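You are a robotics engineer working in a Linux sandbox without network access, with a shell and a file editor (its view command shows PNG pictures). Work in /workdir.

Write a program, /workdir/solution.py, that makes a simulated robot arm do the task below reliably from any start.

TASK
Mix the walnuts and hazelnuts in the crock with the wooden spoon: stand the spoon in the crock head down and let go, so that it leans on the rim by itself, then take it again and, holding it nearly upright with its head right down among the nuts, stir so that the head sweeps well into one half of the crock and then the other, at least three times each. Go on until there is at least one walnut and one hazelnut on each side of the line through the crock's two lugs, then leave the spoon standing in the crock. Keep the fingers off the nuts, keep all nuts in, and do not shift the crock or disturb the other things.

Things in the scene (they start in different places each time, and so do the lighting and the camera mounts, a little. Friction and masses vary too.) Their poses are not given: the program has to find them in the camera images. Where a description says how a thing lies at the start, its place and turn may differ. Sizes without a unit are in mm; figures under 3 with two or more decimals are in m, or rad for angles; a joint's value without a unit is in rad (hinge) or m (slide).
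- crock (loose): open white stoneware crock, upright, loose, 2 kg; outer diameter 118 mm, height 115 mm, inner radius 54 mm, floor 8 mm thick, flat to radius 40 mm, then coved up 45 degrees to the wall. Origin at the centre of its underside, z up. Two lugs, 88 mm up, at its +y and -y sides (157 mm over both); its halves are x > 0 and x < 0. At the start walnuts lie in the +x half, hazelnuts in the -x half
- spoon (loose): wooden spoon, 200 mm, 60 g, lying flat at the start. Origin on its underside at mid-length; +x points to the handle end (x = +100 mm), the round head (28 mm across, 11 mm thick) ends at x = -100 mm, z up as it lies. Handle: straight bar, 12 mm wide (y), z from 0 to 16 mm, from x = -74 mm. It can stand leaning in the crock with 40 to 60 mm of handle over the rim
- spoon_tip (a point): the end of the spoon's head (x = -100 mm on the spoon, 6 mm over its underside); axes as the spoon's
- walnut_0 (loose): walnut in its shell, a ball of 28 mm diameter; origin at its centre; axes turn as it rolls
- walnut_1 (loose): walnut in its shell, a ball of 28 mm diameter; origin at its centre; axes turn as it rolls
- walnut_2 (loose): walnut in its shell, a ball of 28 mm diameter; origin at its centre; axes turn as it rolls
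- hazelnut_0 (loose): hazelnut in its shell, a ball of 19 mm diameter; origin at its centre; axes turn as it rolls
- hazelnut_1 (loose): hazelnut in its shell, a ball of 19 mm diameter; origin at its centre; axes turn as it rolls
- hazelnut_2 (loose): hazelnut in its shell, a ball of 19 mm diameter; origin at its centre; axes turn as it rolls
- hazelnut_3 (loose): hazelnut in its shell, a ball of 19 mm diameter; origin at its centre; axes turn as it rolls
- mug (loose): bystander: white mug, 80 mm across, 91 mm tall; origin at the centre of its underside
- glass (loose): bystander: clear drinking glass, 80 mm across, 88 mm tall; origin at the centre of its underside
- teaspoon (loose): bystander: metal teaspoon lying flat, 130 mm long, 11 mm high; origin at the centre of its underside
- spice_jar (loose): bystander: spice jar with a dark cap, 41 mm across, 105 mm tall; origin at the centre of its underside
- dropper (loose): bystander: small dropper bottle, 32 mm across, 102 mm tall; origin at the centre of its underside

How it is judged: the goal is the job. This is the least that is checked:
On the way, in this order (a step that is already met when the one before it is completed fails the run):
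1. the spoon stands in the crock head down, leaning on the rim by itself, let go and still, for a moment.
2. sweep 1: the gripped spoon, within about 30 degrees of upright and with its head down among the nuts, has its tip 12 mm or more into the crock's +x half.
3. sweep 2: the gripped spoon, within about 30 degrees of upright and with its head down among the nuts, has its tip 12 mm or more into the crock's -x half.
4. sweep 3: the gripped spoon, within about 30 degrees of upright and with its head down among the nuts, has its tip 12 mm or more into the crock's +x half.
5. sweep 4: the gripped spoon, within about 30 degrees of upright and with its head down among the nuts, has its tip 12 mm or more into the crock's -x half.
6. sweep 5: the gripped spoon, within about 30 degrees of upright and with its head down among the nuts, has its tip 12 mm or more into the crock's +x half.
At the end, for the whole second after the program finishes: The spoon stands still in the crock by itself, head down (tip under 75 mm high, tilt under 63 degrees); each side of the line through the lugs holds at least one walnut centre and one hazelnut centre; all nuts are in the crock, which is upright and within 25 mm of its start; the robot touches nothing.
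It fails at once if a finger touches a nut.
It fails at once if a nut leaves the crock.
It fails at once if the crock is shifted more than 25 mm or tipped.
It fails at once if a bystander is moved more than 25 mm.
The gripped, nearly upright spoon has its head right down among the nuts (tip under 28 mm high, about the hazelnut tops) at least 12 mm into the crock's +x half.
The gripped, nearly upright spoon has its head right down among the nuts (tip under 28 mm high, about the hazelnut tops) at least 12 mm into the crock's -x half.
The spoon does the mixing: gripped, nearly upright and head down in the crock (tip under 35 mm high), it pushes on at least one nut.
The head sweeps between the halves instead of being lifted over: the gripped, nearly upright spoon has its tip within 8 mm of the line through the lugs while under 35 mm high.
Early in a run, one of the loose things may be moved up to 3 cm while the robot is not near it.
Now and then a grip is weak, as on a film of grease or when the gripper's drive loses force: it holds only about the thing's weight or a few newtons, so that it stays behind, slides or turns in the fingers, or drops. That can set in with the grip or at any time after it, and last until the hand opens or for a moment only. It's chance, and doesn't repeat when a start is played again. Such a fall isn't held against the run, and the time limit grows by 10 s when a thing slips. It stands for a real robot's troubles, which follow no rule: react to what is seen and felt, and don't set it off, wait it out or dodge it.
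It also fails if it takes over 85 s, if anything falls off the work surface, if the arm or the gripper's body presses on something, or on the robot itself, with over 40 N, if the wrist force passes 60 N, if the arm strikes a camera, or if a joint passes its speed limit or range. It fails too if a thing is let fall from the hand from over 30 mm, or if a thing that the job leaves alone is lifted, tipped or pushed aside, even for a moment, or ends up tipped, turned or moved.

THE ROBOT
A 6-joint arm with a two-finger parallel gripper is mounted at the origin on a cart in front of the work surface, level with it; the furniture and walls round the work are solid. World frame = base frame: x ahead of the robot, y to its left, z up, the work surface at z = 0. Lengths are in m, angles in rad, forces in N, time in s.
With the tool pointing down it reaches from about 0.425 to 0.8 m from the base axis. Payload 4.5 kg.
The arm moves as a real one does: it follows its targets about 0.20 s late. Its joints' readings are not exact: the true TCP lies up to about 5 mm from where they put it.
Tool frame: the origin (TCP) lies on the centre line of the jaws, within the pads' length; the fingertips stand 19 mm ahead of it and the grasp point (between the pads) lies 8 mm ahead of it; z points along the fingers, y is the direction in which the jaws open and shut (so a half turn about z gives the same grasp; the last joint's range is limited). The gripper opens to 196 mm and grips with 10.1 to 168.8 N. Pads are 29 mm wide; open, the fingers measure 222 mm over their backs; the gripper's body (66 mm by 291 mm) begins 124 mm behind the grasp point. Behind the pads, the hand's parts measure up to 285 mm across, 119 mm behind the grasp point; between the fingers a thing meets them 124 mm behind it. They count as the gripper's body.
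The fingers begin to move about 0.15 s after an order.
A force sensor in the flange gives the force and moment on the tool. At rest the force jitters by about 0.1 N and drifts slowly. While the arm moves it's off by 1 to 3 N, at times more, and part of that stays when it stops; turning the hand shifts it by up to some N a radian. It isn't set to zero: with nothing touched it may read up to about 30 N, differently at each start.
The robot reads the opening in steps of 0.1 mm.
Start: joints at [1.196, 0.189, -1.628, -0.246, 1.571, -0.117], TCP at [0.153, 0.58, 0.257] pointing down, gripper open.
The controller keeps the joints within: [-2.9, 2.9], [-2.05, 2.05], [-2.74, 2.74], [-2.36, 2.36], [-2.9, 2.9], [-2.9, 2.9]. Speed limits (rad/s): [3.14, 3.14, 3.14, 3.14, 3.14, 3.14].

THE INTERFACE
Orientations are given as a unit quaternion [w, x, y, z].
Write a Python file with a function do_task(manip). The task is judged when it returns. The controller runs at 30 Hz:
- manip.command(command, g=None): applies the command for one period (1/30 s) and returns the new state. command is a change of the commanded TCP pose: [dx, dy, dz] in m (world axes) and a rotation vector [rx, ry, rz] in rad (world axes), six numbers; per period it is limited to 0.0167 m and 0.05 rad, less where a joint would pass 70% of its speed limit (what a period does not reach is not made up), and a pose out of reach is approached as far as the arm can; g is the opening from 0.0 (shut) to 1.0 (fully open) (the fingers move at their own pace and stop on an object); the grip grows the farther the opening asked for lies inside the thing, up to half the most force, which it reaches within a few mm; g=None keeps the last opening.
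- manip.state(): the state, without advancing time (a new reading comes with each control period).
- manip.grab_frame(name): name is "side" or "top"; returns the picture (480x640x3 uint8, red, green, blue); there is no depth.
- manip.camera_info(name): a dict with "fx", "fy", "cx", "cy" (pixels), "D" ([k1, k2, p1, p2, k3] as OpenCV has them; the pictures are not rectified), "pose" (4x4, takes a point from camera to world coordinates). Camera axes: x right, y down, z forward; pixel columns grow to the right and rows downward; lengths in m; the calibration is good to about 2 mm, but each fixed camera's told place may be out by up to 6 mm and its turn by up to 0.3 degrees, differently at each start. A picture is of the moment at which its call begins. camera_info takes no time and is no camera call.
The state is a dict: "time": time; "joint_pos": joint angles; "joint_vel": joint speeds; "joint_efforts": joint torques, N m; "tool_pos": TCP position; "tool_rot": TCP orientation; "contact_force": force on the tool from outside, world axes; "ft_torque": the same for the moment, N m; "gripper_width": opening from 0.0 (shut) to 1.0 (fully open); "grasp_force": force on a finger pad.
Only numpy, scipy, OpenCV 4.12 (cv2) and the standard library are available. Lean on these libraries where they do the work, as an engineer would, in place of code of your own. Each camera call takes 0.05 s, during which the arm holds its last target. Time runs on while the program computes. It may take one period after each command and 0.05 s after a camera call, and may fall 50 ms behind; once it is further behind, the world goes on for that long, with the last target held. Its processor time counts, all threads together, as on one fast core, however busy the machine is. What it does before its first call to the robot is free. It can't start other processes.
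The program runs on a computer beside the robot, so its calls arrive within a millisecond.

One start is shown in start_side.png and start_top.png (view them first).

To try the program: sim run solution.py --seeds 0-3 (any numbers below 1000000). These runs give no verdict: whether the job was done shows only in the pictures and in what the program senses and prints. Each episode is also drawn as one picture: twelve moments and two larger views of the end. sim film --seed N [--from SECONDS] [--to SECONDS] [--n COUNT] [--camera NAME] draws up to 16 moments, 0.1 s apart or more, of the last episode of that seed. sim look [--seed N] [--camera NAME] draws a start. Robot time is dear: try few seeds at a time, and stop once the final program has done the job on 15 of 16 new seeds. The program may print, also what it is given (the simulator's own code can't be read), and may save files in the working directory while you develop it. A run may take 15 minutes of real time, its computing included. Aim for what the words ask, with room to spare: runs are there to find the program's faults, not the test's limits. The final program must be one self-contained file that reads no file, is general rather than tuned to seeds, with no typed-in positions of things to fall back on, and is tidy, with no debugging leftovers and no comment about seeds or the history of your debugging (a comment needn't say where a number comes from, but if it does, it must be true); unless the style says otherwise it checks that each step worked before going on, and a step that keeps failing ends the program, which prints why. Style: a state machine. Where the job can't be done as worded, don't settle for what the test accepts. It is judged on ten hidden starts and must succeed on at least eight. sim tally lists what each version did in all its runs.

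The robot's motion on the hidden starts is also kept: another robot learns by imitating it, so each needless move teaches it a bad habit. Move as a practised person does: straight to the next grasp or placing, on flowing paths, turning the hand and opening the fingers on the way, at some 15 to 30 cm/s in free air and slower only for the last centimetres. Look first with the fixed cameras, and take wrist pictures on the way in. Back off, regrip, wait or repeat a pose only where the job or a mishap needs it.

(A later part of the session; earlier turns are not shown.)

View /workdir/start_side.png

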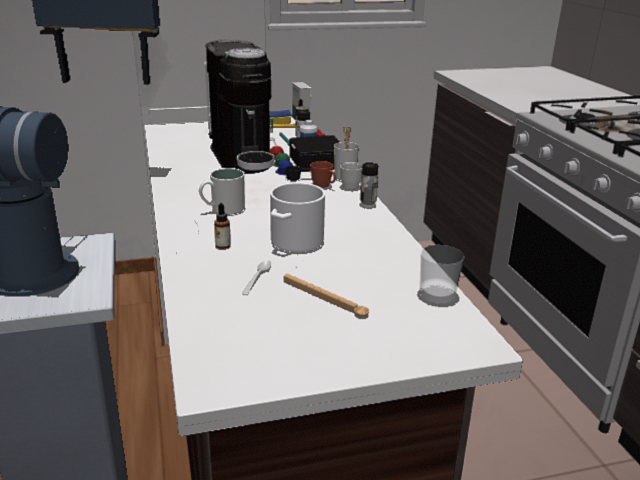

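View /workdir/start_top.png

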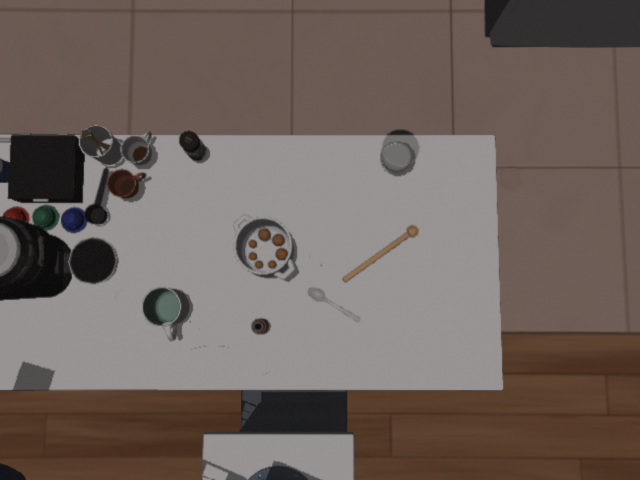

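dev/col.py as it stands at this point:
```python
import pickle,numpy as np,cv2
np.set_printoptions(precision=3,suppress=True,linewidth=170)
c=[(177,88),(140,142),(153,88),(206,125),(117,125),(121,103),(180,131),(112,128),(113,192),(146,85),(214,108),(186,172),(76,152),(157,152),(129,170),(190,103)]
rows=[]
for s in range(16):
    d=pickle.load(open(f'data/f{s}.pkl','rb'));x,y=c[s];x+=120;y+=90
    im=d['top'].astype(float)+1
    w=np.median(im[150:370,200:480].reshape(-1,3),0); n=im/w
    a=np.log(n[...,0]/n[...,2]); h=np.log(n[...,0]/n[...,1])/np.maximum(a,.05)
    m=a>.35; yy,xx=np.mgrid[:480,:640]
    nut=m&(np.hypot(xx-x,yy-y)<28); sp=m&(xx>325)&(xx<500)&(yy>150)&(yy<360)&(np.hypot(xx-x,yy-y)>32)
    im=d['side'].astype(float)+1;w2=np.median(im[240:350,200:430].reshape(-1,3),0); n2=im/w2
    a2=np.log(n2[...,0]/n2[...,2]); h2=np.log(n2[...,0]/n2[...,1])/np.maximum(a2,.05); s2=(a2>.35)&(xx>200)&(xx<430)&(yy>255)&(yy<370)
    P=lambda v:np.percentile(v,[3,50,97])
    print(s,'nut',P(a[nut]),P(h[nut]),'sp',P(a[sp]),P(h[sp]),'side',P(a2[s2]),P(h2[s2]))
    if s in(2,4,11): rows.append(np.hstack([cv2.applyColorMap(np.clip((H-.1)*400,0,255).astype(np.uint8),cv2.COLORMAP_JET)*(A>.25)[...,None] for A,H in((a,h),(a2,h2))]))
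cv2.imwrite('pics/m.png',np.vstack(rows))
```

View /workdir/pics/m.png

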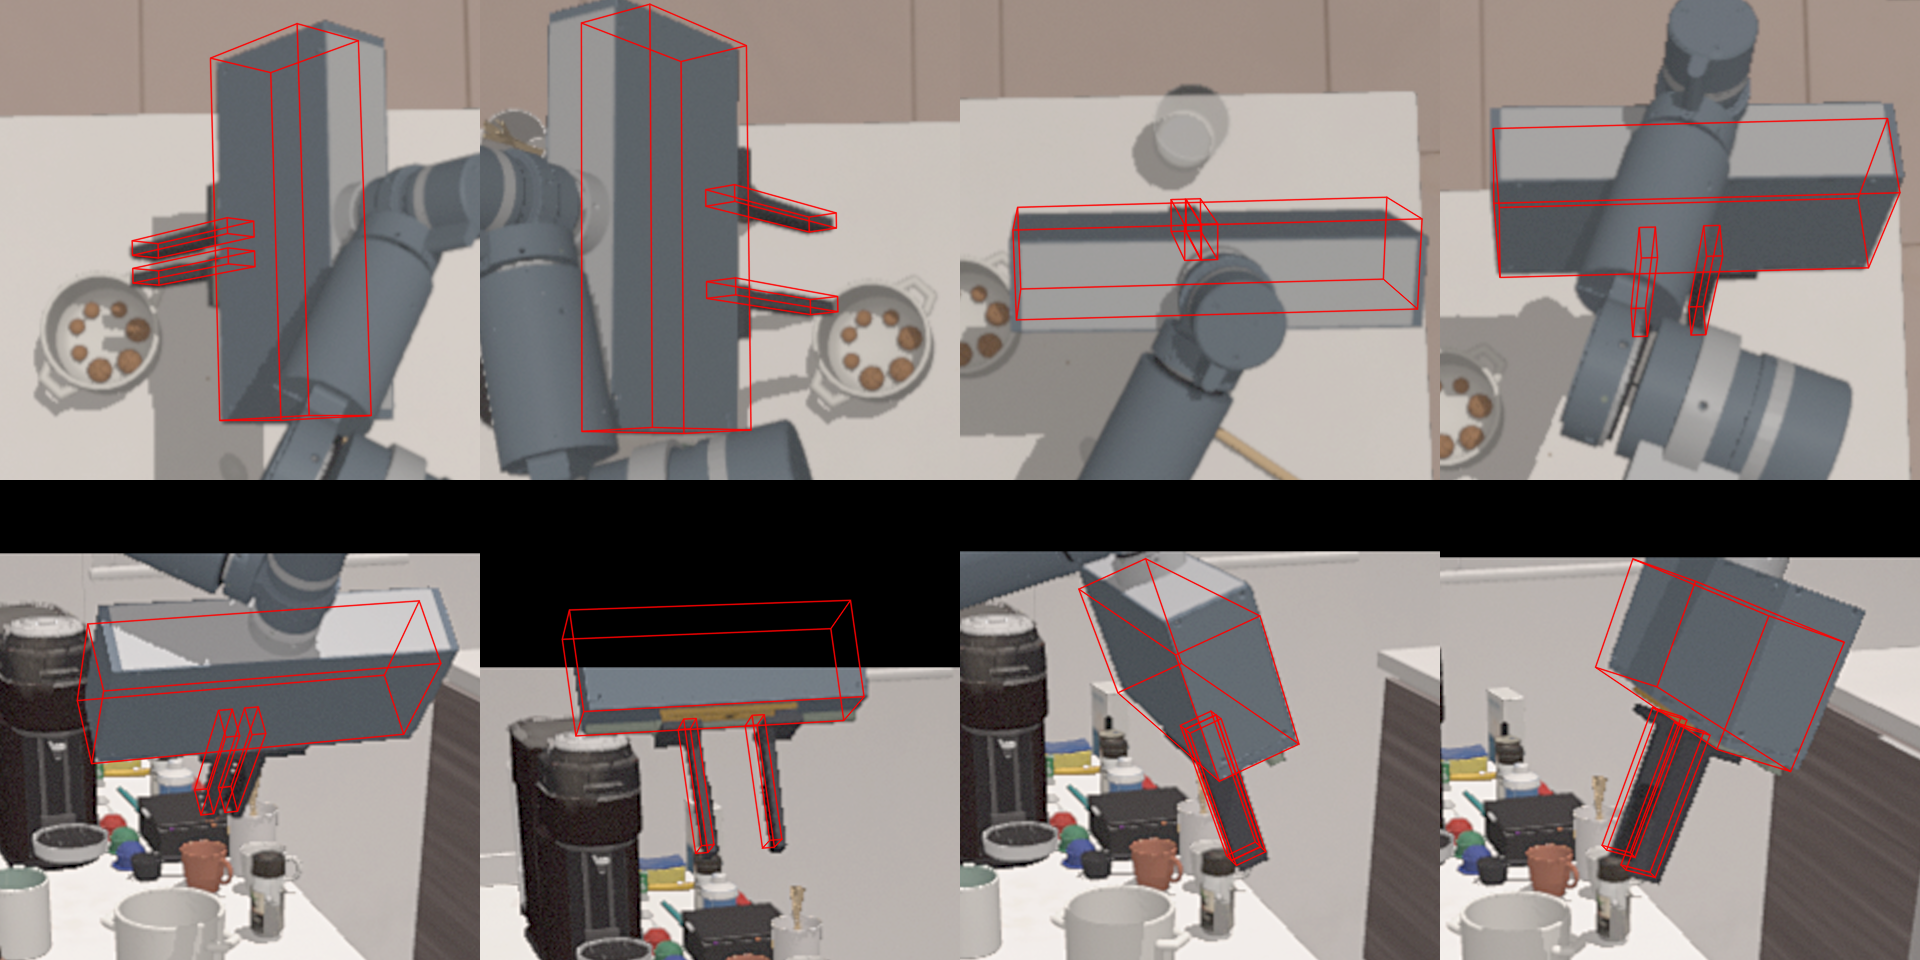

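```bash
cd /workdir; cat > dev/fitbox.py <<'E'
import pickle,numpy as np,cv2,itertools,sys
from scipy.spatial.transform import Rotation as R
from scipy.optimize import least_squares
from scipy.ndimage import map_coordinates
np.set_printoptions(precision=4,suppress=True)
log,fr,ti,si=pickle.load(open('data/kin.pkl','rb'))
def proj(i,P):
    T=np.linalg.inv(i['pose']);K=np.array([[i['fx'],0,i['cx']],[0,i['fy'],i['cy']],[0,0,1]])
    return cv2.projectPoints(np.array(P,float),cv2.Rodrigues(T[:3,:3])[0],T[:3,3],K,i['D'])[0][:,0]
x=np.array([.031,.1455,-.116,-.24,0,0,0,0,0,0]) 
def corners(x,s,c):
    M=R.from_quat(s['tool_rot'],scalar_first=True).as_matrix()
    V=np.array(list(itertools.product((-x[0],x[0]),(-x[1],x[1]),x[2:4])))
    return proj((ti,si)[c],V@M.T+s['tool_pos']+x[4+3*c:7+3*c])
for it,W in enumerate((6,4,3,2,2)):
    obs=[]
    for f in fr:
        for c in(0,1):
            u=corners(x,f[0],c);h=cv2.convexHull(u.astype(np.float32),returnPoints=False)[:,0];g=f[1+c].astype(float).mean(2)
            for a,b in zip(h,np.roll(h,-1)):
                e=u[b]-u[a];L=np.hypot(*e);n=np.array([e[1],-e[0]])/L
                for t in np.arange(4,L-3,4):
                    p=u[a]+e*t/L;o=np.arange(-W,W+.1,.25)
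                    if p[1]<8: continue
                    sm=lambda o:map_coordinates(g,(p+o[:,None]*n).T[::-1],order=1)
                    d=sm(o+1)-sm(o-1);k=d.argmax()
                    if d[k]>20 and 0<k<len(o)-1: obs.append((id(f),c,a,b,p+o[k]*n))
    def res(x):
        U={(id(f),c):corners(x,f[0],c) for f in fr for c in(0,1)};r=[]
        for i,c,a,b,p in obs:
            u=U[i,c];e=u[b]-u[a];r.append((e[0]*(p-u[a])[1]-e[1]*(p-u[a])[0])/np.hypot(*e))
        return np.r_[r,x[4:]/.004]
    o=least_squares(res,x,loss='cauchy',f_scale=.5,x_scale=.001);x=o.x;print(x,len(obs),np.median(abs(o.fun)))
E
python3 dev/fitbox.py
```

```text
[ 0.032   0.145  -0.1221 -0.2485 -0.0026  0.0023 -0.0073  0.0077  0.0039
 -0.0085] 663 0.8464844743620793
[ 0.0321  0.1447 -0.1227 -0.2495 -0.0037  0.0028 -0.0038  0.0077  0.0037
 -0.009 ] 640 0.7931938228826447
[ 0.0322  0.1449 -0.1233 -0.2484 -0.0036  0.0026 -0.0052  0.0088  0.0064
 -0.0099] 630 0.7761205979426755
[ 0.032   0.1449 -0.1234 -0.2485 -0.0039  0.0026 -0.0047  0.0087  0.006
 -0.0102] 568 0.6602368560925089
[ 0.032   0.1449 -0.1233 -0.2484 -0.004   0.0027 -0.0045  0.0084  0.0053
 -0.01  ] 549 0.6876997494894187
```

```bash
cd /workdir; cat > dev/p1.py <<'E'
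"""Mix the nuts in the crock with the wooden spoon.

A state machine (see Job) on top of two helpers: model fits to the pictures of
the fixed cameras, and an arm that flows along smoothed paths.  Lengths in m.
"""
import itertools
from dataclasses import dataclass, replace

import cv2
import numpy as np
from scipy.interpolate import BSpline
from scipy.spatial.transform import Rotation

cv2.setNumThreads(1)
rad = np.radians
UP = np.array([0.0, 0.0, 1.0])

# The things.
RIM_Z, RIM_IN, RIM_OUT, FLOOR_Z, FLOOR_FLAT = 0.115, 0.054, 0.059, 0.008, 0.040
LUG_Z, LUG_REACH = 0.088, 0.0785
SPOON_LENGTH, HEAD_RADIUS, HANDLE_HALF = 0.200, 0.014, 0.008
WALNUT, HAZELNUT = 0.014, 0.0095
NUT_RADII = np.array([WALNUT] * 3 + [HAZELNUT] * 4)

# The hand: boxes are (x, y, z) extents in the tool frame.
FULL_OPENING, GRASP_AHEAD, TIPS_AHEAD, PAD_HALF, FINGER_THICK = 0.196, 0.008, 0.019, 0.0145, 0.013
BODY = ((-0.032, 0.032), (-0.145, 0.145), (-0.248, -0.123))
# The arm's links, fitted to its own readings of joints and TCP.
SHOULDER_Z, UPPER_ARM, FOREARM, WRIST_LINK, WRIST_SIDE, TOOL_LENGTH = 0.2644, 0.3739, 0.3106, 0.2245, 0.0701, 0.2986
JOINT_RANGE = np.array([2.9, 2.05, 2.74, 2.36, 2.9, 2.9])
REACH = 0.85


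# ---------------------------------------------------------------- geometry

def wrap(angle):
    return (angle + np.pi) % (2 * np.pi) - np.pi


def flat(heading):
    """Horizontal unit vector(s)."""
    return np.stack([np.cos(heading), np.sin(heading), np.zeros_like(heading)], -1)


def unit(v):
    return v / np.linalg.norm(v, axis=-1, keepdims=True)


def grid(*axes):
    return np.stack(np.meshgrid(*axes, indexing="ij"), -1).reshape(-1, len(axes))


def corners(box):
    return np.array(list(itertools.product(*box)))


def spoon_axes(spoon):
    """Axes (along, across, up) of spoon poses [tip x, y, z, heading, elevation].

    The tip is the head's end of the handle's centre line; heading and
    elevation give the direction from there to the handle's end.
    """
    ahead, elevation = flat(spoon[..., 3]), spoon[..., 4:5]
    cos, sin = np.cos(elevation), np.sin(elevation)
    return cos * ahead + sin * UP, flat(spoon[..., 3] + np.pi / 2), cos * UP - sin * ahead


def spoon_point(spoon, from_tip):
    return spoon[..., :3] + from_tip * spoon_axes(spoon)[0]


def hand_rotation(hand):
    """Tool orientation of hand poses [grasp point x, y, z, yaw, pitch]; the jaws stay level."""
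    return Rotation.from_euler("ZY", hand[..., 3:5]) * Rotation.from_euler("x", np.pi)


def solve_arm(hands):
    """Joint angles of hand poses (NaN out of reach), with the wrist's and joint 4's places."""
    hands = np.atleast_2d(hands)
    tool = hand_rotation(hands).as_matrix()
    wrist = hands[:, :3] - (TOOL_LENGTH + GRASP_AHEAD) * tool[:, :, 2]
    with np.errstate(invalid="ignore"):
        out = np.sqrt(wrist[:, 0] ** 2 + wrist[:, 1] ** 2 - WRIST_SIDE ** 2)
        q1 = np.arctan2(wrist[:, 1], wrist[:, 0]) - np.arctan2(WRIST_SIDE, out)
        ahead, left = flat(q1), flat(q1 + np.pi / 2)
        dip = np.arctan2(-np.sum(tool[:, :, 2] * ahead, 1), -tool[:, 2, 2])
        link = np.cos(dip)[:, None] * ahead - np.sin(dip)[:, None] * UP
        q5 = np.arccos(-np.sum(tool[:, :, 2] * left, 1))
        q6 = np.arctan2(-np.sum(tool[:, :, 1] * link, 1), np.sum(tool[:, :, 0] * link, 1))
        q6 = q1 - hands[:, 3] + wrap(q6 - q1 + hands[:, 3])
        joint4 = wrist - WRIST_LINK * link - WRIST_SIDE * left
        r, h = np.sum(joint4 * ahead, 1), joint4[:, 2] - SHOULDER_Z
        bend = np.arccos((r * r + h * h - UPPER_ARM ** 2 - FOREARM ** 2) / (2 * UPPER_ARM * FOREARM))
        q2 = np.arctan2(r, h) - np.arctan2(FOREARM * np.sin(bend), UPPER_ARM + FOREARM * np.cos(bend))
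    return np.stack([q1, q2, -bend, dip + np.pi / 2 - q2 - bend, q5, q6], 1), wrist, joint4


def robot_parts(state):
    """The robot as convex clouds of corner points: body, two fingers, then the arm's links."""
    tool = Rotation.from_quat(state["tool_rot"], scalar_first=True).as_matrix()
    gap = state["gripper_width"] * FULL_OPENING / 2
    fingers = [((-PAD_HALF, PAD_HALF), (s * gap, s * (gap + FINGER_THICK)), (BODY[2][1], TIPS_AHEAD)) for s in (-1, 1)]
    parts = [corners(box) @ tool.T + state["tool_pos"] for box in [BODY, *fingers]]
    q = state["joint_pos"]
    ahead, left = flat(q[0]), flat(q[0] + np.pi / 2)
    shoulder = SHOULDER_Z * UP
    elbow = shoulder + UPPER_ARM * (np.sin(q[1]) * ahead + np.cos(q[1]) * UP)
    joint4 = elbow + FOREARM * (np.sin(q[1] - q[2]) * ahead + np.cos(q[1] - q[2]) * UP)
    wrist = state["tool_pos"] - TOOL_LENGTH * tool[:, 2]
    ball = unit(np.array([p for p in itertools.product((-1.0, 0.0, 1.0), repeat=3) if any(p)]))
    for a, b, radius in [(wrist - 0.02 * tool[:, 2], wrist + 0.04 * tool[:, 2], 0.042),
                         (wrist, joint4 + WRIST_SIDE * left, 0.045),
                         (joint4 + 0.05 * left, joint4 - 0.07 * left, 0.066),
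                         (joint4, elbow, 0.05), (elbow + 0.05 * left, elbow - 0.12 * left, 0.075)]:
        parts.append(np.vstack([a + radius * ball, b + radius * ball]))
    return parts


# ---------------------------------------------------------------- pictures

def sample(image, pixels):
    """Bilinear values of an image at pixel positions of any leading shape."""
    points = pixels.astype(np.float32).reshape(len(pixels), -1, 2)
    return cv2.remap(image, points, None, cv2.INTER_LINEAR).reshape(pixels.shape[:-1] + image.shape[2:])


def best_of(score, centre, steps, counts, rounds):
    """Maximise score(rows of parameters) on a grid round centre that is refined round by round."""
    centre, steps = np.array(centre, float), np.array(steps, float)
    for _ in range(rounds):
        trials = centre + grid(*[np.arange(-n, n + 1) for n in counts]) * steps
        scores = score(trials)
        centre = trials[np.argmax(scores)]
        steps, counts = steps / 2, np.minimum(counts, 1)
    return centre, scores.max()


class Camera:
    """A pinhole model of the undistorted pictures, whose place gets corrected against the hand."""

    def __init__(self, info):
        self.matrix = np.array([[info["fx"], 0, info["cx"]], [0, info["fy"], info["cy"]], [0, 0, 1]])
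        self.axes = np.array(info["pose"])[:3, :3]
        self.told_place = np.array(info["pose"])[:3, 3]
        self.place = self.told_place.copy()
        self.maps = cv2.initUndistortRectifyMap(self.matrix, np.array(info["D"]), None, self.matrix,
                                                (640, 480), cv2.CV_16SC2)
        self.white = None

    def project(self, points):
        p = (points - self.place).reshape(-1, 3).astype(np.float32)
        pixels = cv2.perspectiveTransform(p[None], (self.matrix @ self.axes.T @ np.eye(3, 4)))
        return pixels.reshape(points.shape[:-1] + (2,))

    def ray(self, pixels):
        pixels = np.asarray(pixels, float)
        return unit(np.insert(pixels, 2, 1, axis=-1) @ np.linalg.inv(self.matrix).T @ self.axes.T)

    def on_plane(self, pixels, z):
        ray = self.ray(pixels)
        return self.place + ray * (z - self.place[2]) / ray[..., 2:]


class Picture:
    """An undistorted, white-balanced frame, and the robot's state when it was taken."""

    def __init__(self, camera, frame, state):
        self.camera, self.state = camera, state
        frame = cv2.remap(frame, *camera.maps, cv2.INTER_LINEAR)
        if camera.white is None:    # most of the surface within reach is bare
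            reach = grid(np.linspace(0.45, 0.75, 30), np.linspace(-0.35, 0.35, 30), [0.0])
            colours = sample(frame, camera.project(reach))[:].astype(float)
            colours = colours[colours.sum(1) >= np.median(colours.sum(1))]
            camera.white = np.median(colours, axis=0)
        self.red, self.green, self.blue = (c.astype(np.float32) / np.float32(w)
                                           for c, w in zip(cv2.split(frame), camera.white))
        # How far a pixel is brown rather than grey, from 0 to 1, in light or in shade.
        self.brown = np.clip((self.red - self.blue) / (self.red + 0.08) * 5 - 0.4, 0, 1)
        self.parts = robot_parts(state)

    def mask(self, parts, grow=0):
        mask = np.zeros(self.red.shape, np.uint8)
        for part in parts:
            hull = cv2.convexHull(np.round(self.camera.project(part)).astype(np.int32))
            cv2.fillConvexPoly(mask, hull, 1)
            if grow:
                cv2.polylines(mask, [hull], True, 1, 2 * grow)
        return mask

    def plan_view(self, image, centre, z, half, step):
        """The image as seen square on in the plane at height z; rows run along x, columns along y."""
        ticks = np.arange(-half, half + step / 2, step)
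        xy = centre + grid(ticks, ticks).reshape(len(ticks), len(ticks), 2)
        return sample(image, self.camera.project(np.insert(xy, 2, z, axis=-1))), xy


def align_camera(picture, reach):
    """Move the camera model, by up to reach pixels, so that the hand's outline falls on its picture."""
    camera, body = picture.camera, picture.parts[0]
    hull = cv2.convexHull(camera.project(body))[:, 0]
    points, normals = [], []
    for a, b in zip(hull, np.roll(hull, -1, axis=0)):
        for t in np.linspace(0.1, 0.9, int(min(np.linalg.norm(b - a) / 3, 20))):
            points.append(a + t * (b - a))
            normals.append(unit(np.array([b[1] - a[1], a[0] - b[0]])))
    points, normals = np.array(points), np.array(normals)
    clear = (sample(picture.mask(picture.parts[3:]), points) == 0) & (points > reach + 3).all(1)
    points, normals = points[clear], normals[clear]
    if len(points) < 20:
        return False

    def edges(shifts):
        at = points + shifts[:, None]
        return np.tanh(np.abs(sample(picture.red, at + 0.7 * normals) - sample(picture.red, at - 0.7 * normals)) / 0.3)

    shift, _ = best_of(lambda s: edges(s).sum(1), (0, 0), (1, 1), (reach, reach), 4)
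    strength = edges(shift[None])[0]
    if np.linalg.eigvalsh((normals.T * strength) @ normals)[0] < 5:   # edges must pin both directions
        return False
    centre = body.mean(0)
    seen = camera.place + camera.ray(camera.project(centre) + shift) * np.linalg.norm(centre - camera.place)
    camera.place = camera.place + centre - seen
    return True


# ---------------------------------------------------------------- the crock

def rim_fit(picture, near, reach):
    """Centre of the crock within reach of a guess, and the share of its rim that shows there.

    The rim is a bright ring round the darker inside of the wall.
    """
    ring = flat(np.linspace(0, 2 * np.pi, 48, endpoint=False))
    hidden = picture.mask(picture.parts, 2)

    def rim(centres):
        at = np.insert(centres, 2, RIM_Z, axis=1)[:, None]
        pixels = picture.camera.project(at + RIM_IN * ring)
        outward = unit(picture.camera.project(at[:1] + RIM_OUT * ring) - pixels[:1])
        bright, dark = sample(picture.green, pixels + 0.8 * outward), sample(picture.green, pixels - 1.2 * outward)
        return (np.tanh((bright - dark) / (bright + dark + 0.02) * 6) * (sample(hidden, pixels) == 0)).mean(1)

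    count = int(reach / 0.002)
    return best_of(rim, near, (0.002, 0.002), (count, count), 4)


def find_crock(top):
    """Centre of the crock: the rim that has nuts inside it."""
    step = 0.004
    brown, xy = top.plan_view(top.brown, np.array([REACH / 2 + 0.1, 0]), FLOOR_Z + WALNUT, 0.45, step)
    radius = np.linalg.norm(grid(*[np.arange(-18, 19) * step] * 2), axis=1).reshape(37, 37)
    inside, around = radius < 0.045, (radius > 0.055) & (radius < 0.072)
    nutty = cv2.filter2D(brown, -1, (inside / inside.sum() - 1.5 * around / around.sum()).astype(np.float32))
    nutty[np.linalg.norm(xy, axis=-1) > REACH] = 0
    peaks = np.argwhere((nutty == cv2.dilate(nutty, np.ones((21, 21), np.uint8))) & (nutty > 0.15))
    peaks = sorted(peaks, key=lambda p: -nutty[tuple(p)])[:4]
    fits = [rim_fit(top, xy[tuple(p)], 0.036) for p in peaks]
    centre, quality = max(fits, key=lambda fit: fit[1], default=(None, 0))
    return centre if quality > 0.3 else None


def find_lugs(top, centre, yaw, reach):
    """Heading of the crock's x axis within reach of yaw, from the two loop-shaped lugs."""
    root, knee = np.array([0.0215, 0.058]), np.array([0.0135, LUG_REACH - 0.004])
    bends = [root, knee, knee * [-1, 1], root * [-1, 1]]
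    line = np.vstack([np.linspace(a, b, 8)[1:-1] for a, b in zip(bends, bends[1:])]) @ [1, 1j]
    across = np.repeat(unit(np.diff(bends, axis=0)), 6, axis=0) @ [1j, -1]
    line, across = np.r_[line, -line], np.r_[across, -across]

    def ridge(yaws):
        def shade(offset):
            p = (line + offset * across) * np.exp(1j * yaws) + complex(*centre)
            return sample(top.green, top.camera.project(np.stack([p.real, p.imag, np.full(p.shape, LUG_Z + 0.002)], -1)))
        middle = shade(0)
        return sum(np.tanh((middle - shade(side)) / 0.05).mean(1) for side in (-0.004, 0.004)) / 2

    (yaw,), quality = best_of(ridge, [yaw], [rad(2)], [int(reach / rad(2))], 3)
    return yaw, quality
E
cat > dev/t1.py <<'E'
import sys;sys.path.insert(0,'dev')
from p1 import *
import pickle,time
np.set_printoptions(precision=4,suppress=True,linewidth=170)
log,fr,ti,si=pickle.load(open('data/kin.pkl','rb'))
for f in fr:
    s=f[0];Q=Rotation.from_quat(s['tool_rot'],scalar_first=True);e=(Q*Rotation.from_euler('x',np.pi)).as_euler('ZYX')
    print(solve_arm(np.r_[s['tool_pos']+Q.apply([0,0,.008]),e[:2]])[0]-s['joint_pos'],e)
    for i,im in((ti,f[1]),(si,f[2])):
        c=Camera(i);t=time.time();p=Picture(c,im,s);t1=time.time();print('  ',align_camera(p,9),(c.place-c.told_place)*1e3,t1-t,time.time()-t1)
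ims=[]
for s in range(16):
    d=pickle.load(open(f'data/f{s}.pkl','rb'));top=Picture(Camera(d['top_info']),d['top'],d['state']);side=Picture(Camera(d['side_info']),d['side'],d['state'])
    t=time.time();c=find_crock(top);t=time.time()-t;c2,q2=rim_fit(side,c,.04);yaw,q=find_lugs(top,c,0,np.pi/2)
    print(s,c,rim_fit(top,c,.004)[1],(c2-c)*1e3,q2,np.degrees(yaw),q,t)
    v,xy=top.plan_view(top.green,c,LUG_Z,.09,.0005);v=cv2.cvtColor(np.clip(v*200,0,255).astype(np.uint8),8)
    root, knee = np.array([0.0215, 0.058]), np.array([0.0135, LUG_REACH - 0.004])
    for sg in(1,-1):
        b=np.array([root, knee, knee * [-1, 1], root * [-1, 1]])@[1,1j]*sg*np.exp(1j*yaw)
        cv2.polylines(v,[np.int32(np.c_[b.imag,b.real]/.0005+180.5)],False,(0,0,255))
    ims.append(v)
cv2.imwrite('pics/m.png',np.vstack([np.hstack(ims[i*4:i*4+4]) for i in range(4)]))
E
python3 dev/t1.py
```

View /workdir/pics/m.png

```text
[[-0.0001 -0.0001  0.0001  0.0002  0.     -0.0001]] [ 0.0087 -0.0005 -0.    ]
   True [ 2.2087 -2.3044  0.2017] 0.006746768951416016 0.006602048873901367
   False [0. 0. 0.] 0.0064771175384521484 0.0018682479858398438
[[ 0.0016  0.0062  0.0131  0.0132 -0.0036 -0.0023]] [ 1.5819 -0.6985 -0.0073]
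   True [ 5.5757 -2.7477  1.2338] 0.004090547561645508 0.0022096633911132812
   True [-4.6929  3.1065  6.6036] 0.0032455921173095703 0.002019643783569336
[[ 0.0005 -0.0038 -0.0084 -0.0096 -0.0011 -0.0021]] [1.5805 0.523  0.0048]
   True [ 2.8401 -1.6325  0.1293] 0.002889871597290039 0.0021545886993408203
   True [-6.3669  2.698   7.9902] 0.0033113956451416016 0.001615285873413086
[[-0.0017 -0.0002  0.0014  0.0033  0.0033 -0.0018]] [ 0.0091 -0.3495 -0.0032]
   True [ 5.0063 -3.9152  1.1593] 0.0031697750091552734 0.0019996166229248047
   True [-4.1913  2.3414  5.1772] 0.0027799606323242188 0.002548694610595703
[[ 0.0011 -0.0012 -0.0025 -0.0022 -0.0025  0.001 ]] [0.009  0.3484 0.0031]
   True [ 5.7503 -2.3998  1.8788] 0.003841400146484375 0.0021109580993652344
   True [-3.9592  3.8131 10.1229] 0.003165721893310547 0.002200603485107422
0 [ 0.684  -0.0295] 0.8713341 [-9.   -5.25] 0.721226 6.000000000000001 0.32081917 0.01952528953552246
1 [0.547  0.0238] 0.8596545 [  5.75 -17.75] 0.67166394 48.00000000000001 0.3364132 0.01610279083251953
2 [0.6715 0.0058] 0.88560295 [-2.25 11.5 ] 0.7607849 68.0 0.38578308 0.015870332717895508
3 [ 0.5898 -0.1035] 0.8154724 [ 0.25 -6.25] 0.90310043 55.0 0.32800534 0.016571760177612305
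4 [0.6228 0.0665] 0.7901322 [ 1.25 -5.5 ] 0.73760897 -22.5 0.3475061 0.016791105270385742
5 [0.65   0.0673] 0.8254083 [ 0.25 11.25] 0.847662 62.0 0.26230663 0.015899658203125
6 [ 0.5745 -0.0577] 0.67789763 [4.5  9.25] 0.88261193 -86.0 0.45318395 0.01878499984741211
7 [0.584  0.0633] 0.8285181 [-6.75  1.25] 0.7677935 16.5 0.40252638 0.017124176025390625
8 [0.468  0.0803] 0.71201056 [  2.  -11.5] 0.7436102 65.0 0.44550708 0.016659259796142578
9 [0.6853 0.0385] 0.8170325 [-14.75   0.  ] 0.7732715 48.00000000000001 0.40756452 0.019651174545288086
10 [ 0.6283 -0.1442] 0.8328622 [0.   8.75] 0.64578146 -11.0 0.38460428 0.017093658447265625
11 [ 0.5133 -0.0595] 0.9037048 [ 9. 12.] 0.67071277 29.000000000000004 0.38779098 0.016970396041870117
12 [0.5388 0.1568] 0.78797793 [-10.    -5.75] 0.69344836 5.0 0.42901483 0.01705145835876465
13 [0.5318 0.0028] 0.87154603 [-4.5   2.25] 0.8732496 -25.5 0.33725557 0.016963720321655273
14 [0.5188 0.0555] 0.9179843 [ -3.75 -16.75] 0.6401786 34.50000000000001 0.3878206 0.016918182373046875
15 [ 0.6415 -0.066 ] 0.82438 [ -3. -10.] 0.82917255 -5.500000000000001 0.36589175 0.017043352127075195
```

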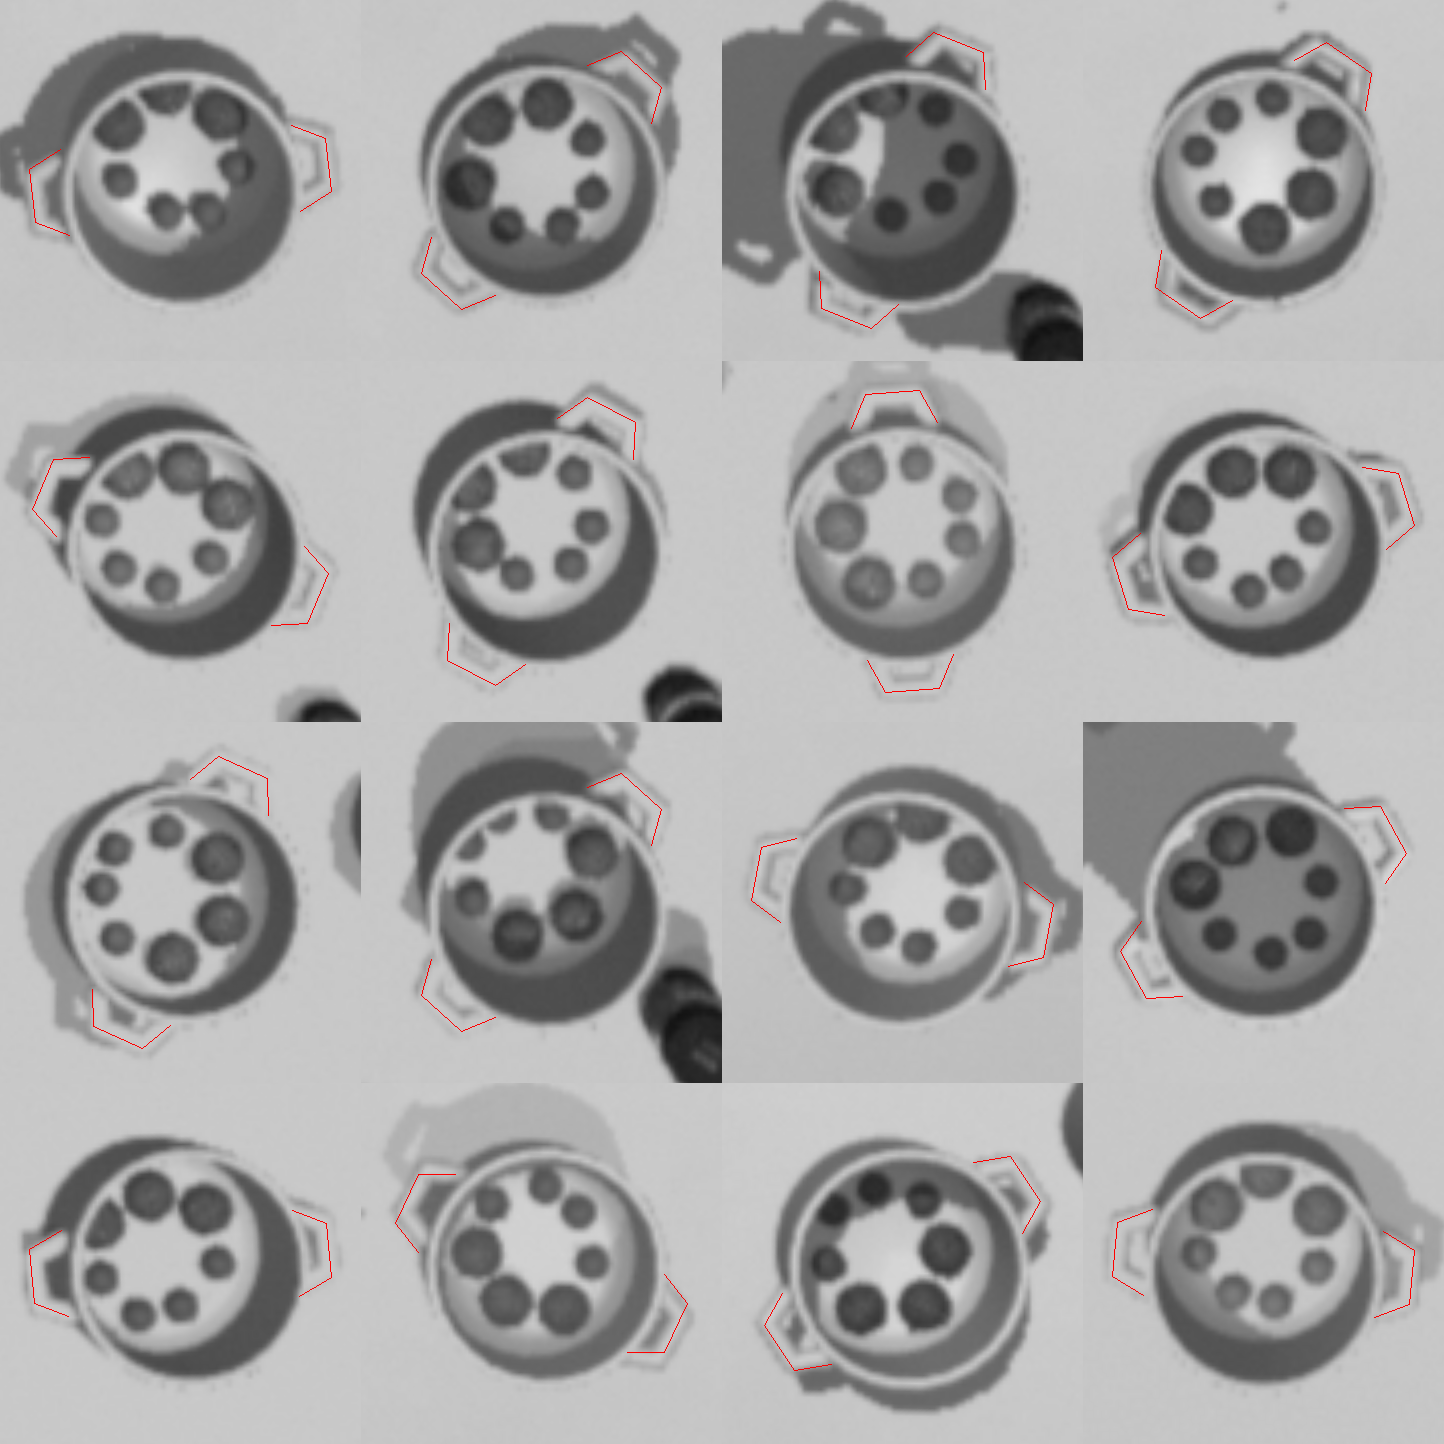

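```bash
cd /workdir; sed -i 's/np.array(\[0.0215, 0.058\])/np.array([0.020, 0.058])/' dev/p1.py; cat > dev/p2.py <<'E'


# ---------------------------------------------------------------- the spoon

STATIONS = np.arange(0.0025, SPOON_LENGTH, 0.005, dtype=np.float32)
HALF_WIDTH = np.maximum(np.sqrt(np.maximum(HEAD_RADIUS ** 2 - (STATIONS - HEAD_RADIUS) ** 2, 0)), 0.006)
HALF_THICK = np.where(STATIONS < 0.026, 0.0055, HANDLE_HALF)


def spoon_score(picture, spoons):
    """Evidence inside the outlines of spoon poses, in spoons: 1 for a whole one, square on."""
    camera = picture.camera
    along, across, up = spoon_axes(spoons)
    view = spoons[:, :3] + along * SPOON_LENGTH / 2 - camera.place
    sideways = np.cross(unit(view), along)
    square_on = np.linalg.norm(sideways, axis=1, keepdims=True)
    sideways /= square_on
    half = (np.abs(np.sum(sideways * across, 1, keepdims=True)) * HALF_WIDTH
            + np.abs(np.sum(sideways * up, 1, keepdims=True)) * HALF_THICK).astype(np.float32)
    to_image = camera.axes @ camera.matrix.T
    tip, along, sideways = ((v @ to_image).astype(np.float32).T[:, :, None]
                            for v in (spoons[:, :3] - camera.place, along, sideways))
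    line, total = tip + STATIONS * along, 0
    for share in (-0.67, 0.0, 0.67):
        u, v, depth = line + share * half * sideways
        total += (cv2.remap(picture.spoon_evidence, u / depth, v / depth, cv2.INTER_LINEAR) * half).sum(1)
    return total * square_on[:, 0] / (3 * HALF_WIDTH.sum())


def lying(params):
    """Poses of a spoon on the work surface from rows [middle x, y, heading]."""
    tip = np.insert(params[..., :2], 2, HANDLE_HALF, axis=-1) - flat(params[..., 2]) * SPOON_LENGTH / 2
    return np.concatenate([tip, params[..., 2:3], np.zeros_like(params[..., :1])], -1)


def leaning(crock, params, gap=0.0):
    """Poses of a spoon on the rim from rows [tip x, y from the crock's centre, heading, tip over the floor]."""
    tip, heading = params[..., :2], params[..., 2]
    ahead = np.sum(tip * flat(heading)[..., :2], -1)
    aside = np.abs(np.sum(tip * flat(heading + np.pi / 2)[..., :2], -1)) + 0.006
    run = np.sqrt(np.maximum(RIM_IN ** 2 - aside ** 2, 0)) - ahead
    z = FLOOR_Z + 0.004 + np.maximum(np.linalg.norm(tip, axis=-1) - FLOOR_FLAT, 0) + params[..., 3]
    elevation = np.arctan2(RIM_Z - z, run) + np.arcsin(np.minimum((HANDLE_HALF + gap) / np.hypot(RIM_Z - z, run), 1))
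    return np.concatenate([crock + tip, np.stack([z, heading, elevation], -1)], -1)


def fit_lying(pictures, spoon, reach):
    """The lying spoon within reach of a guess, and its score."""
    count = int(reach / 0.006)
    guess = [*spoon_point(spoon, SPOON_LENGTH / 2)[:2], spoon[3]]
    params, score = best_of(lambda p: sum(spoon_score(view, lying(p)) for view in pictures),
                            guess, (0.006, 0.006, rad(5)), (count, count, min(count, 3)), 5)
    return lying(params), score


def spoon_ends(top):
    """Pixel pairs at the ends of the longest spoon-coloured streaks within the arm's reach."""
    count, labels, stats, _ = cv2.connectedComponentsWithStats((top.spoon_evidence > 0).astype(np.uint8))
    streaks = []
    for label in np.flatnonzero((stats[:, 4] > 60) & (stats[:, 4] < 1500)):
        pixels = cv2.findNonZero((labels == label).astype(np.uint8))[:, 0]
        direction, middle = cv2.fitLine(pixels, cv2.DIST_HUBER, 0, 0.01, 0.01).reshape(2, 2)
        run = (pixels - middle) @ direction
        if np.linalg.norm(top.camera.on_plane(middle, 0)) < REACH and np.ptp(run) ** 2 > 4 * len(pixels):
            streaks.append((np.ptp(run), middle + np.outer([run.min(), run.max()], direction)))
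    return [ends for _, ends in sorted(streaks, key=lambda s: -s[0])[:2]]


def find_lying(top):
    fits = []
    for ends in spoon_ends(top):
        points = top.camera.on_plane(ends, HANDLE_HALF)
        for a, b in (points, points[::-1]):
            guess = lying(np.array([*(a + b)[:2] / 2, np.arctan2(b[1] - a[1], b[0] - a[0])]))
            fits.append(fit_lying([top], guess, 0.012))
    return max(fits, key=lambda fit: fit[1], default=(None, 0))


def fit_leaning(pictures, crock, heading, reach):
    """The spoon standing in the crock with its handle within reach of a heading, and its score."""
    def score(params):
        spoons = leaning(crock, params)
        penalty = 2 * np.abs(params[:, 3]) + 50 * np.maximum(np.linalg.norm(params[:, :2], axis=1) - RIM_IN, 0)
        return sum(spoon_score(view, spoons) for view in pictures) - penalty + 30 * np.minimum(params[:, 3], 0)

    params, _ = best_of(score, (0, 0, heading, 0), (0.012, 0.012, rad(10), 0), (4, 4, int(reach / rad(10)), 0), 1)
    params, best = best_of(score, params, (0.006, 0.006, rad(5), 0.008), (2, 2, 2, 2), 5)
    return leaning(crock, params), best


@dataclass(frozen=True)
class Grip:
    """Where the hand is on the spoon.  The fields may be columns, to try many grips at once."""
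    along: float        # grasp point from the tip
    above: float        # grasp point over the handle's centre line
    angle: float        # the hand's lean towards the handle's end when the spoon is level
    half_turns: int     # of the hand's yaw from the spoon's heading

    def hand(self, spoon):
        along, _, up = spoon_axes(spoon)
        return np.concatenate([spoon[..., :3] + self.along * along + self.above * up,
                               spoon[..., 3:4] + self.half_turns * np.pi,
                               (self.angle - spoon[..., 4:5]) * (-1.0) ** self.half_turns], -1)

    def spoon(self, hand):
        elevation = np.asarray(self.angle - hand[4:5] * (-1.0) ** self.half_turns)
        spoon = np.concatenate([np.zeros_like(elevation) + hand[:4] - [0, 0, 0, self.half_turns * np.pi],
                                elevation], -1)
        along, _, up = spoon_axes(spoon)
        spoon[..., :3] -= self.along * along + self.above * up
        return spoon


def measured_hand(state):
    tool = Rotation.from_quat(state["tool_rot"], scalar_first=True)
    yaw, pitch, _ = (tool * Rotation.from_euler("x", np.pi)).as_euler("ZYX")
    unwound = state["joint_pos"][0] - state["joint_pos"][5]
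    return np.r_[state["tool_pos"] + tool.apply([0, 0, GRASP_AHEAD]), unwound + wrap(yaw - unwound), pitch]


# ---------------------------------------------------------------- the arm

def curve(*controls, count=60):
    """A smooth path from the first to the last of the control poses."""
    degree = min(2, len(controls) - 1)
    knots = np.r_[[0] * degree, np.linspace(0, 1, len(controls) - degree + 1), [1] * degree]
    return BSpline(knots, np.array(controls), degree)(np.linspace(0, 1, count))


class Arm:
    """Follows a timed path of hand poses through a smoothing window, so that one move flows into the next."""
    PERIOD, WINDOW, TURN_RATE, JOINT_RATE = 1 / 30, 0.4, 1.0, 1.35

    def __init__(self, manip):
        self.manip, self.state = manip, manip.state()
        self.position = np.array(self.state["tool_pos"])
        self.rotation = Rotation.from_quat(self.state["tool_rot"], scalar_first=True)
        self.opening = None
        self.clock = self.backlog = 0.0
        self.last_tick = self.state["time"]
        self.stop()

    @property
    def hand(self):
        return measured_hand(self.state)

    @property
    def width(self):
        return self.state["gripper_width"] * FULL_OPENING

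    @property
    def goal(self):
        return self.poses[-1]

    @property
    def time_left(self):
        return self.times[-1] - self.clock

    def stop(self):
        """Drop the path and hold the pose that the arm has now."""
        self.times, self.poses = np.array([self.clock - self.WINDOW]), self.hand[None]

    def add(self, poses, speed):
        """Append poses to the path, to be passed at no more than speed (one value, or one for each pose)."""
        poses = np.vstack([self.goal, poses])
        step = np.diff(poses, axis=0)
        joints = np.nan_to_num(np.abs(np.diff(solve_arm(poses)[0], axis=0))).max(1)
        durations = np.max([np.linalg.norm(step[:, :3], axis=1) / speed, joints / self.JOINT_RATE,
                            np.linalg.norm(step[:, 3:], axis=1) / self.TURN_RATE], axis=0) + 1e-6
        self.times = np.r_[self.times, max(self.times[-1], self.clock) + 1e-6 + np.r_[0, np.cumsum(durations)]]
        self.poses = np.vstack([self.poses, poses])

    def bend_to(self, goal):
        """Ease the rest of the path over so that it ends at goal."""
        change = goal - self.goal
        span = max(0.3, np.linalg.norm(change[:3]) / 0.08, np.linalg.norm(change[3:]) / 0.3)
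        if self.time_left < span:
            self.times = np.r_[self.times, max(self.times[-1], self.clock) + 1e-6, self.clock + span + 2e-6]
            self.poses = np.vstack([self.poses, self.goal, self.goal])
        self.poses = self.poses + np.clip((self.times[:, None] - self.clock) / span, 0, 1) * change

    def tick(self):
        """One control period.  Time lost to the cameras is made up over the next few."""
        now = self.manip.state()["time"]
        self.backlog = min(self.backlog + max(now - self.last_tick, 0), 0.06)
        extra = min(self.backlog, 0.4 * self.PERIOD)
        self.clock, self.backlog = self.clock + self.PERIOD + extra, self.backlog - extra
        moments = self.clock - np.linspace(0, self.WINDOW, 15)
        hand = np.array([np.average(np.interp(moments, self.times, column), weights=np.hanning(17)[1:-1])
                         for column in self.poses.T])
        rotation = hand_rotation(hand)
        shift = hand[:3] - rotation.apply([0, 0, GRASP_AHEAD]) - self.position
        turn = (rotation * self.rotation.inv()).as_rotvec()
        share = 1 / max(1, np.linalg.norm(shift) / 0.016, np.linalg.norm(turn) / 0.048)
        self.position = self.position + share * shift
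        self.rotation = Rotation.from_rotvec(share * turn) * self.rotation
        opening = None if self.opening is None else self.opening / FULL_OPENING
        self.state = self.manip.command(share * np.r_[shift, turn], opening)
        self.last_tick = self.state["time"]

    def arrived(self, within=0.0015):
        """Whether the path is done and the arm has caught up with it, or has had ample time to."""
        error = self.hand - self.goal
        close = np.linalg.norm(error[:3]) < within and np.linalg.norm(error[3:]) < 8 * within
        return self.time_left < (0 if close else -1.2)
E
python3 - <<'E'
s=open('/workdir/dev/p1.py').read()
s=s.replace('''        self.parts = robot_parts(state)
''','''        self.parts = robot_parts(state)
        # The nuts are redder than the spoon.
        self.ruddy = np.clip(((self.red - self.green) / (self.red + 0.02) - 0.215) * 12 + 0.5, 0, 1)
        self.spoon_evidence = 2 * self.brown * (1 - self.ruddy) - 1
        np.maximum(self.spoon_evidence, 0, out=self.spoon_evidence, where=self.mask(self.parts, 1) > 0)
        self.spoon_evidence[self.mask(self.parts[:1]) > 0] = 0
''')
open('/workdir/dev/p1.py','w').write(s)
E
cat > dev/rec.py <<'E'

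class _Rec:
    def __init__(s,m): s.m=m; s.states=[]; s.frames=[]; s.notes=[]
    def state(s): return s.m.state()
    def camera_info(s,n): return s.m.camera_info(n)
    def command(s,c,g=None):
        st=s.m.command(c,g); s.states.append((st,np.array(c),g)); return st
    def grab_frame(s,n):
        st=s.m.state(); f=s.m.grab_frame(n); s.frames.append((n,st,f)); return f
_task=do_task
def do_task(m):
    import pickle,os,traceback
    r=_Rec(m); info={n:m.camera_info(n) for n in('top','side')}
    try: _task(r)
    except Exception: traceback.print_exc(file=__import__('sys').stdout)
    key='%.4f_%.4f'%tuple(info['top']['pose'][:2,3])
    pickle.dump((info,r.states,r.frames),open('/workdir/data/run_%s.pkl'%key,'wb'))
    print('log',key)
E
cat > dev/e1.py <<'E'

def do_task(manip):
    np.set_printoptions(precision=4,suppress=True,linewidth=170)
    cams={n:Camera(manip.camera_info(n)) for n in('top','side')}
    arm=Arm(manip); pics={}
    def look(n):
        st=manip.state(); pics[n]=Picture(cams[n],manip.grab_frame(n),st); return pics[n]
    def run(every=5,al=False,cb=None,until=None):
        i=0
        while not (until() if until else arm.arrived()):
            arm.tick(); i+=1
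            if i%every==0:
                n=('top','side')[i//every%2]; p=look(n)
                if al and arm.hand[1]<.1 and align_camera(p,9): print(n,'%.2f'%p.state['time'],(p.camera.place-p.camera.told_place)*1e3)
                if cb: cb()
    def wait(t,**k):
        t0=arm.state['time']; run(until=lambda:arm.state['time']>t0+t,**k)
    top0=look('top'); look('side')
    crock=find_crock(top0); spoon,sc=find_lying(top0); print(crock,spoon,sc)
    U=rad(-90); spoon[3]=U+wrap(spoon[3]-U)
    best=None
    for k in(0,1):
        g=Grip(.175,.008,rad(12),k); q=solve_arm(g.hand(spoon))[0][0]
        if abs(q[5])<2.8 and (best is None or abs(g.hand(spoon)[3]-arm.hand[3])<best[0]): best=(abs(g.hand(spoon)[3]-arm.hand[3]),g)
    grip=best[1]; goal=grip.hand(spoon); over=goal.copy(); over[2]=.24
    via=(arm.goal+over)/2; via[:2]=unit(via[:2])*.6; via[2]=.26
    low=goal.copy(); low[2]=.13
    arm.opening=.04
    arm.add(curve(arm.goal,via,over,low),.28); P=curve(low,goal); arm.add(P,np.interp(P[:,2],[.03,.13],[.05,.16]))
    def cb():
        nonlocal spoon
        if arm.hand[2]>.06:
            spoon,sc=fit_lying([top0],spoon,.012); arm.bend_to(grip.hand(spoon))
    run(al=True,cb=cb); print('spoon',spoon,fit_lying([pics['side']],spoon,.012))
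    arm.opening=0; wait(.6); print('width',arm.width,arm.state['grasp_force'])
    crock,q=rim_fit(top0,crock,.02); print(crock,rim_fit(pics['side'],crock,.02))
    up=spoon+[0,0,.17,0,rad(35)]; over=np.r_[crock,.17,U,rad(66)]; mouth=np.r_[crock,.11,U,rad(68)]; bottom=np.r_[crock,.018,U,rad(68)]
    lean=leaning(crock,np.array([0,.012,U,.002]),.002)
    arm.add(grip.hand(curve(spoon,spoon+[0,0,.06,0,0],up,over,mouth)),.25); arm.add(grip.hand(curve(mouth,bottom,lean)),.07)
    run(al=True); arm.opening=.055; wait(.4)
    g2=Grip(.172,0,rad(105),grip.half_turns); arm.add(curve(arm.goal,g2.hand(lean)),.1); run(al=True)
    crock,q=rim_fit(pics['top'],crock,.02); st,sc=fit_leaning(pics.values(),crock,U,rad(40)); print('crock',crock,q,'lean',lean,st,sc)
    arm.add(curve(arm.goal,g2.hand(st)),.06); run(); arm.opening=0; wait(.6); print('width',arm.width)
    mid=np.r_[crock,.017,U,rad(82)]; arm.add(g2.hand(curve(st,mid)),.12)
    a=np.linspace(0,8*np.pi,300); r=.024*np.clip(np.minimum(a,a[-1]-a)/2,0,1)
    P=np.tile(mid,(300,1)); P[:,0]+=r*np.cos(a); P[:,1]+=r*np.sin(a); arm.add(g2.hand(P),.08); run(every=3)
    wait(1.5,every=3)
    lean=leaning(crock,np.array([0,.012,U,.002]),.002); arm.add(g2.hand(curve(mid,lean)),.12); run(); wait(.5); arm.opening=.055; wait(1.5)
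E
cat dev/p1.py dev/p2.py dev/e1.py dev/rec.py > dev/exp.py; sim run dev/exp.py --seeds 1
```

```text
seed 1: stopped at 28.50 s: the program stopped with an error, or used up its computing time (28.5 s)
  peaks (forces smoothed over 0.04 s; joint_speed as a share of its limit): {'wrist_N': 56.11, 'joint_speed': 0.36}
  printed:
    Traceback (most recent call last):
      File "/workdir/dev/exp.py", line 553, in do_task
        pickle.dump((info,r.states,r.frames),open('/workdir/data/run_%s.pkl'%key,'wb'))
        ~~~~~~~~~~~^^^^^^^^^^^^^^^^^^^^^^^^^^^^^^^^^^^^^^^^^^^^^^^^^^^^^^^^^^^^^^^^^^^^
    OSError: [Errno 27] File too large
    [0.547  0.0238] [ 0.4555 -0.1556  0.008  -2.1768  0.    ] 0.9517480094445119
    top 2.65 [ 2.291  -2.841  -0.3561]
    side 2.87 [-5.8479  1.62    4.1787]
    top 3.08 [ 3.5193 -4.4886 -0.3857]
    side 3.30 [-4.8227  1.4983  4.3395]
    top 3.52 [ 4.4364 -3.9751 -0.4838]
    side 3.73 [-3.8658  1.4485  4.6552]
    top 3.95 [ 4.8049 -6.3786  0.0167]
    side 4.17 [-2.8421  1.7209  5.7773]
    top 4.38 [ 5.2138 -6.9932  0.1285]
    side 4.60 [-2.4595  1.7387  5.9229]
    top 4.82 [ 5.2124 -7.407   0.2224]
    side 5.03 [-2.3238  1.5611  5.5729]
    top 5.25 [ 5.4315 -7.6312  0.2557]
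    side 5.47 [-2.1164  1.612   5.7292]
    top 5.68 [ 5.4325 -7.4153  0.2084]
    spoon [ 0.4607 -0.1631  0.008  -2.1768  0.    ] (array([ 0.4788, -0.1773,  0.008 , -2.1822,  0.    ]), np.float64(0.13572652096302226))
    width 0.015352834605597963 83.8070750073615
    [0.5525 0.0165] (array([0.5535, 0.0198]), np.float32(0.6024714))
    side 6.62 [-2.165   1.4498  5.3909]
    top 6.83 [ 5.6523 -7.6402  0.2415]
    side 7.05 [-2.2564  1.7558  6.0831]
    top 7.27 [ 5.4602 -6.2634 -0.0434]
    side 7.48 [-3.1004  2.562   8.3949]
    top 7.70 [ 5.1219 -4.4441 -0.3437]
    side 7.92 [-4.898   1.8195  2.7088]
    top 8.13 [ 3.7421 -2.8247 -0.5187]
    side 8.35 [-4.6753  2.3372  6.3559]
    top 8.57 [ 3.5715 -2.1128 -0.4814]
    side 8.78 [-6.1702  2.4514  4.8015]
    top 9.00 [ 3.3768 -1.0179 -0.2965]
    side 9.22 [-6.6376  2.6605  5.2942]
    top 9.43 [ 3.1805 -1.0123 -0.3218]
    side 9.65 [-6.3288  2.7508  6.0276]
    top 9.87 [ 3.3826 -1.0179 -0.2965]
    side 10.08 [-6.3485  2.6949  5.7798]
    top 10.30 [ 3.7987 -1.4323 -0.321 ]
    side 10.52 [-6.0725  2.6924  6.0234]
    top 10.73 [ 4.0095 -2.0504 -0.4032]
    side 11.38 [-5.8382  2.5698  5.7717]
    top 11.60 [ 4.2167 -1.8523 -0.3438]
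    side 11.82 [-5.8975  3.1816  8.1707]
    top 12.03 [ 3.8162 -2.2402 -0.4399]
    side 12.25 [-5.8324  3.3816  9.0715]
    top 12.47 [ 5.1761 -3.459  -0.2972]
    side 12.68 [-5.522   2.8509  7.3686]
    top 12.90 [ 4.9903 -2.8488 -0.3518]
    side 13.12 [-4.9338  2.547   6.9603]
    top 13.33 [ 6.0014 -3.6937 -0.1461]
    crock [0.553 0.02 ] 0.80282813 lean [ 0.5525  0.0285  0.014  -1.5708  1.0774] [ 0.5568  0.0654  0.019  -1.5872  0.8297] 0.34023360692726246
    width 0.015664040712468193
seed 1 drawn, picture: /workdir/pics/film_20_1.png
1 run
```

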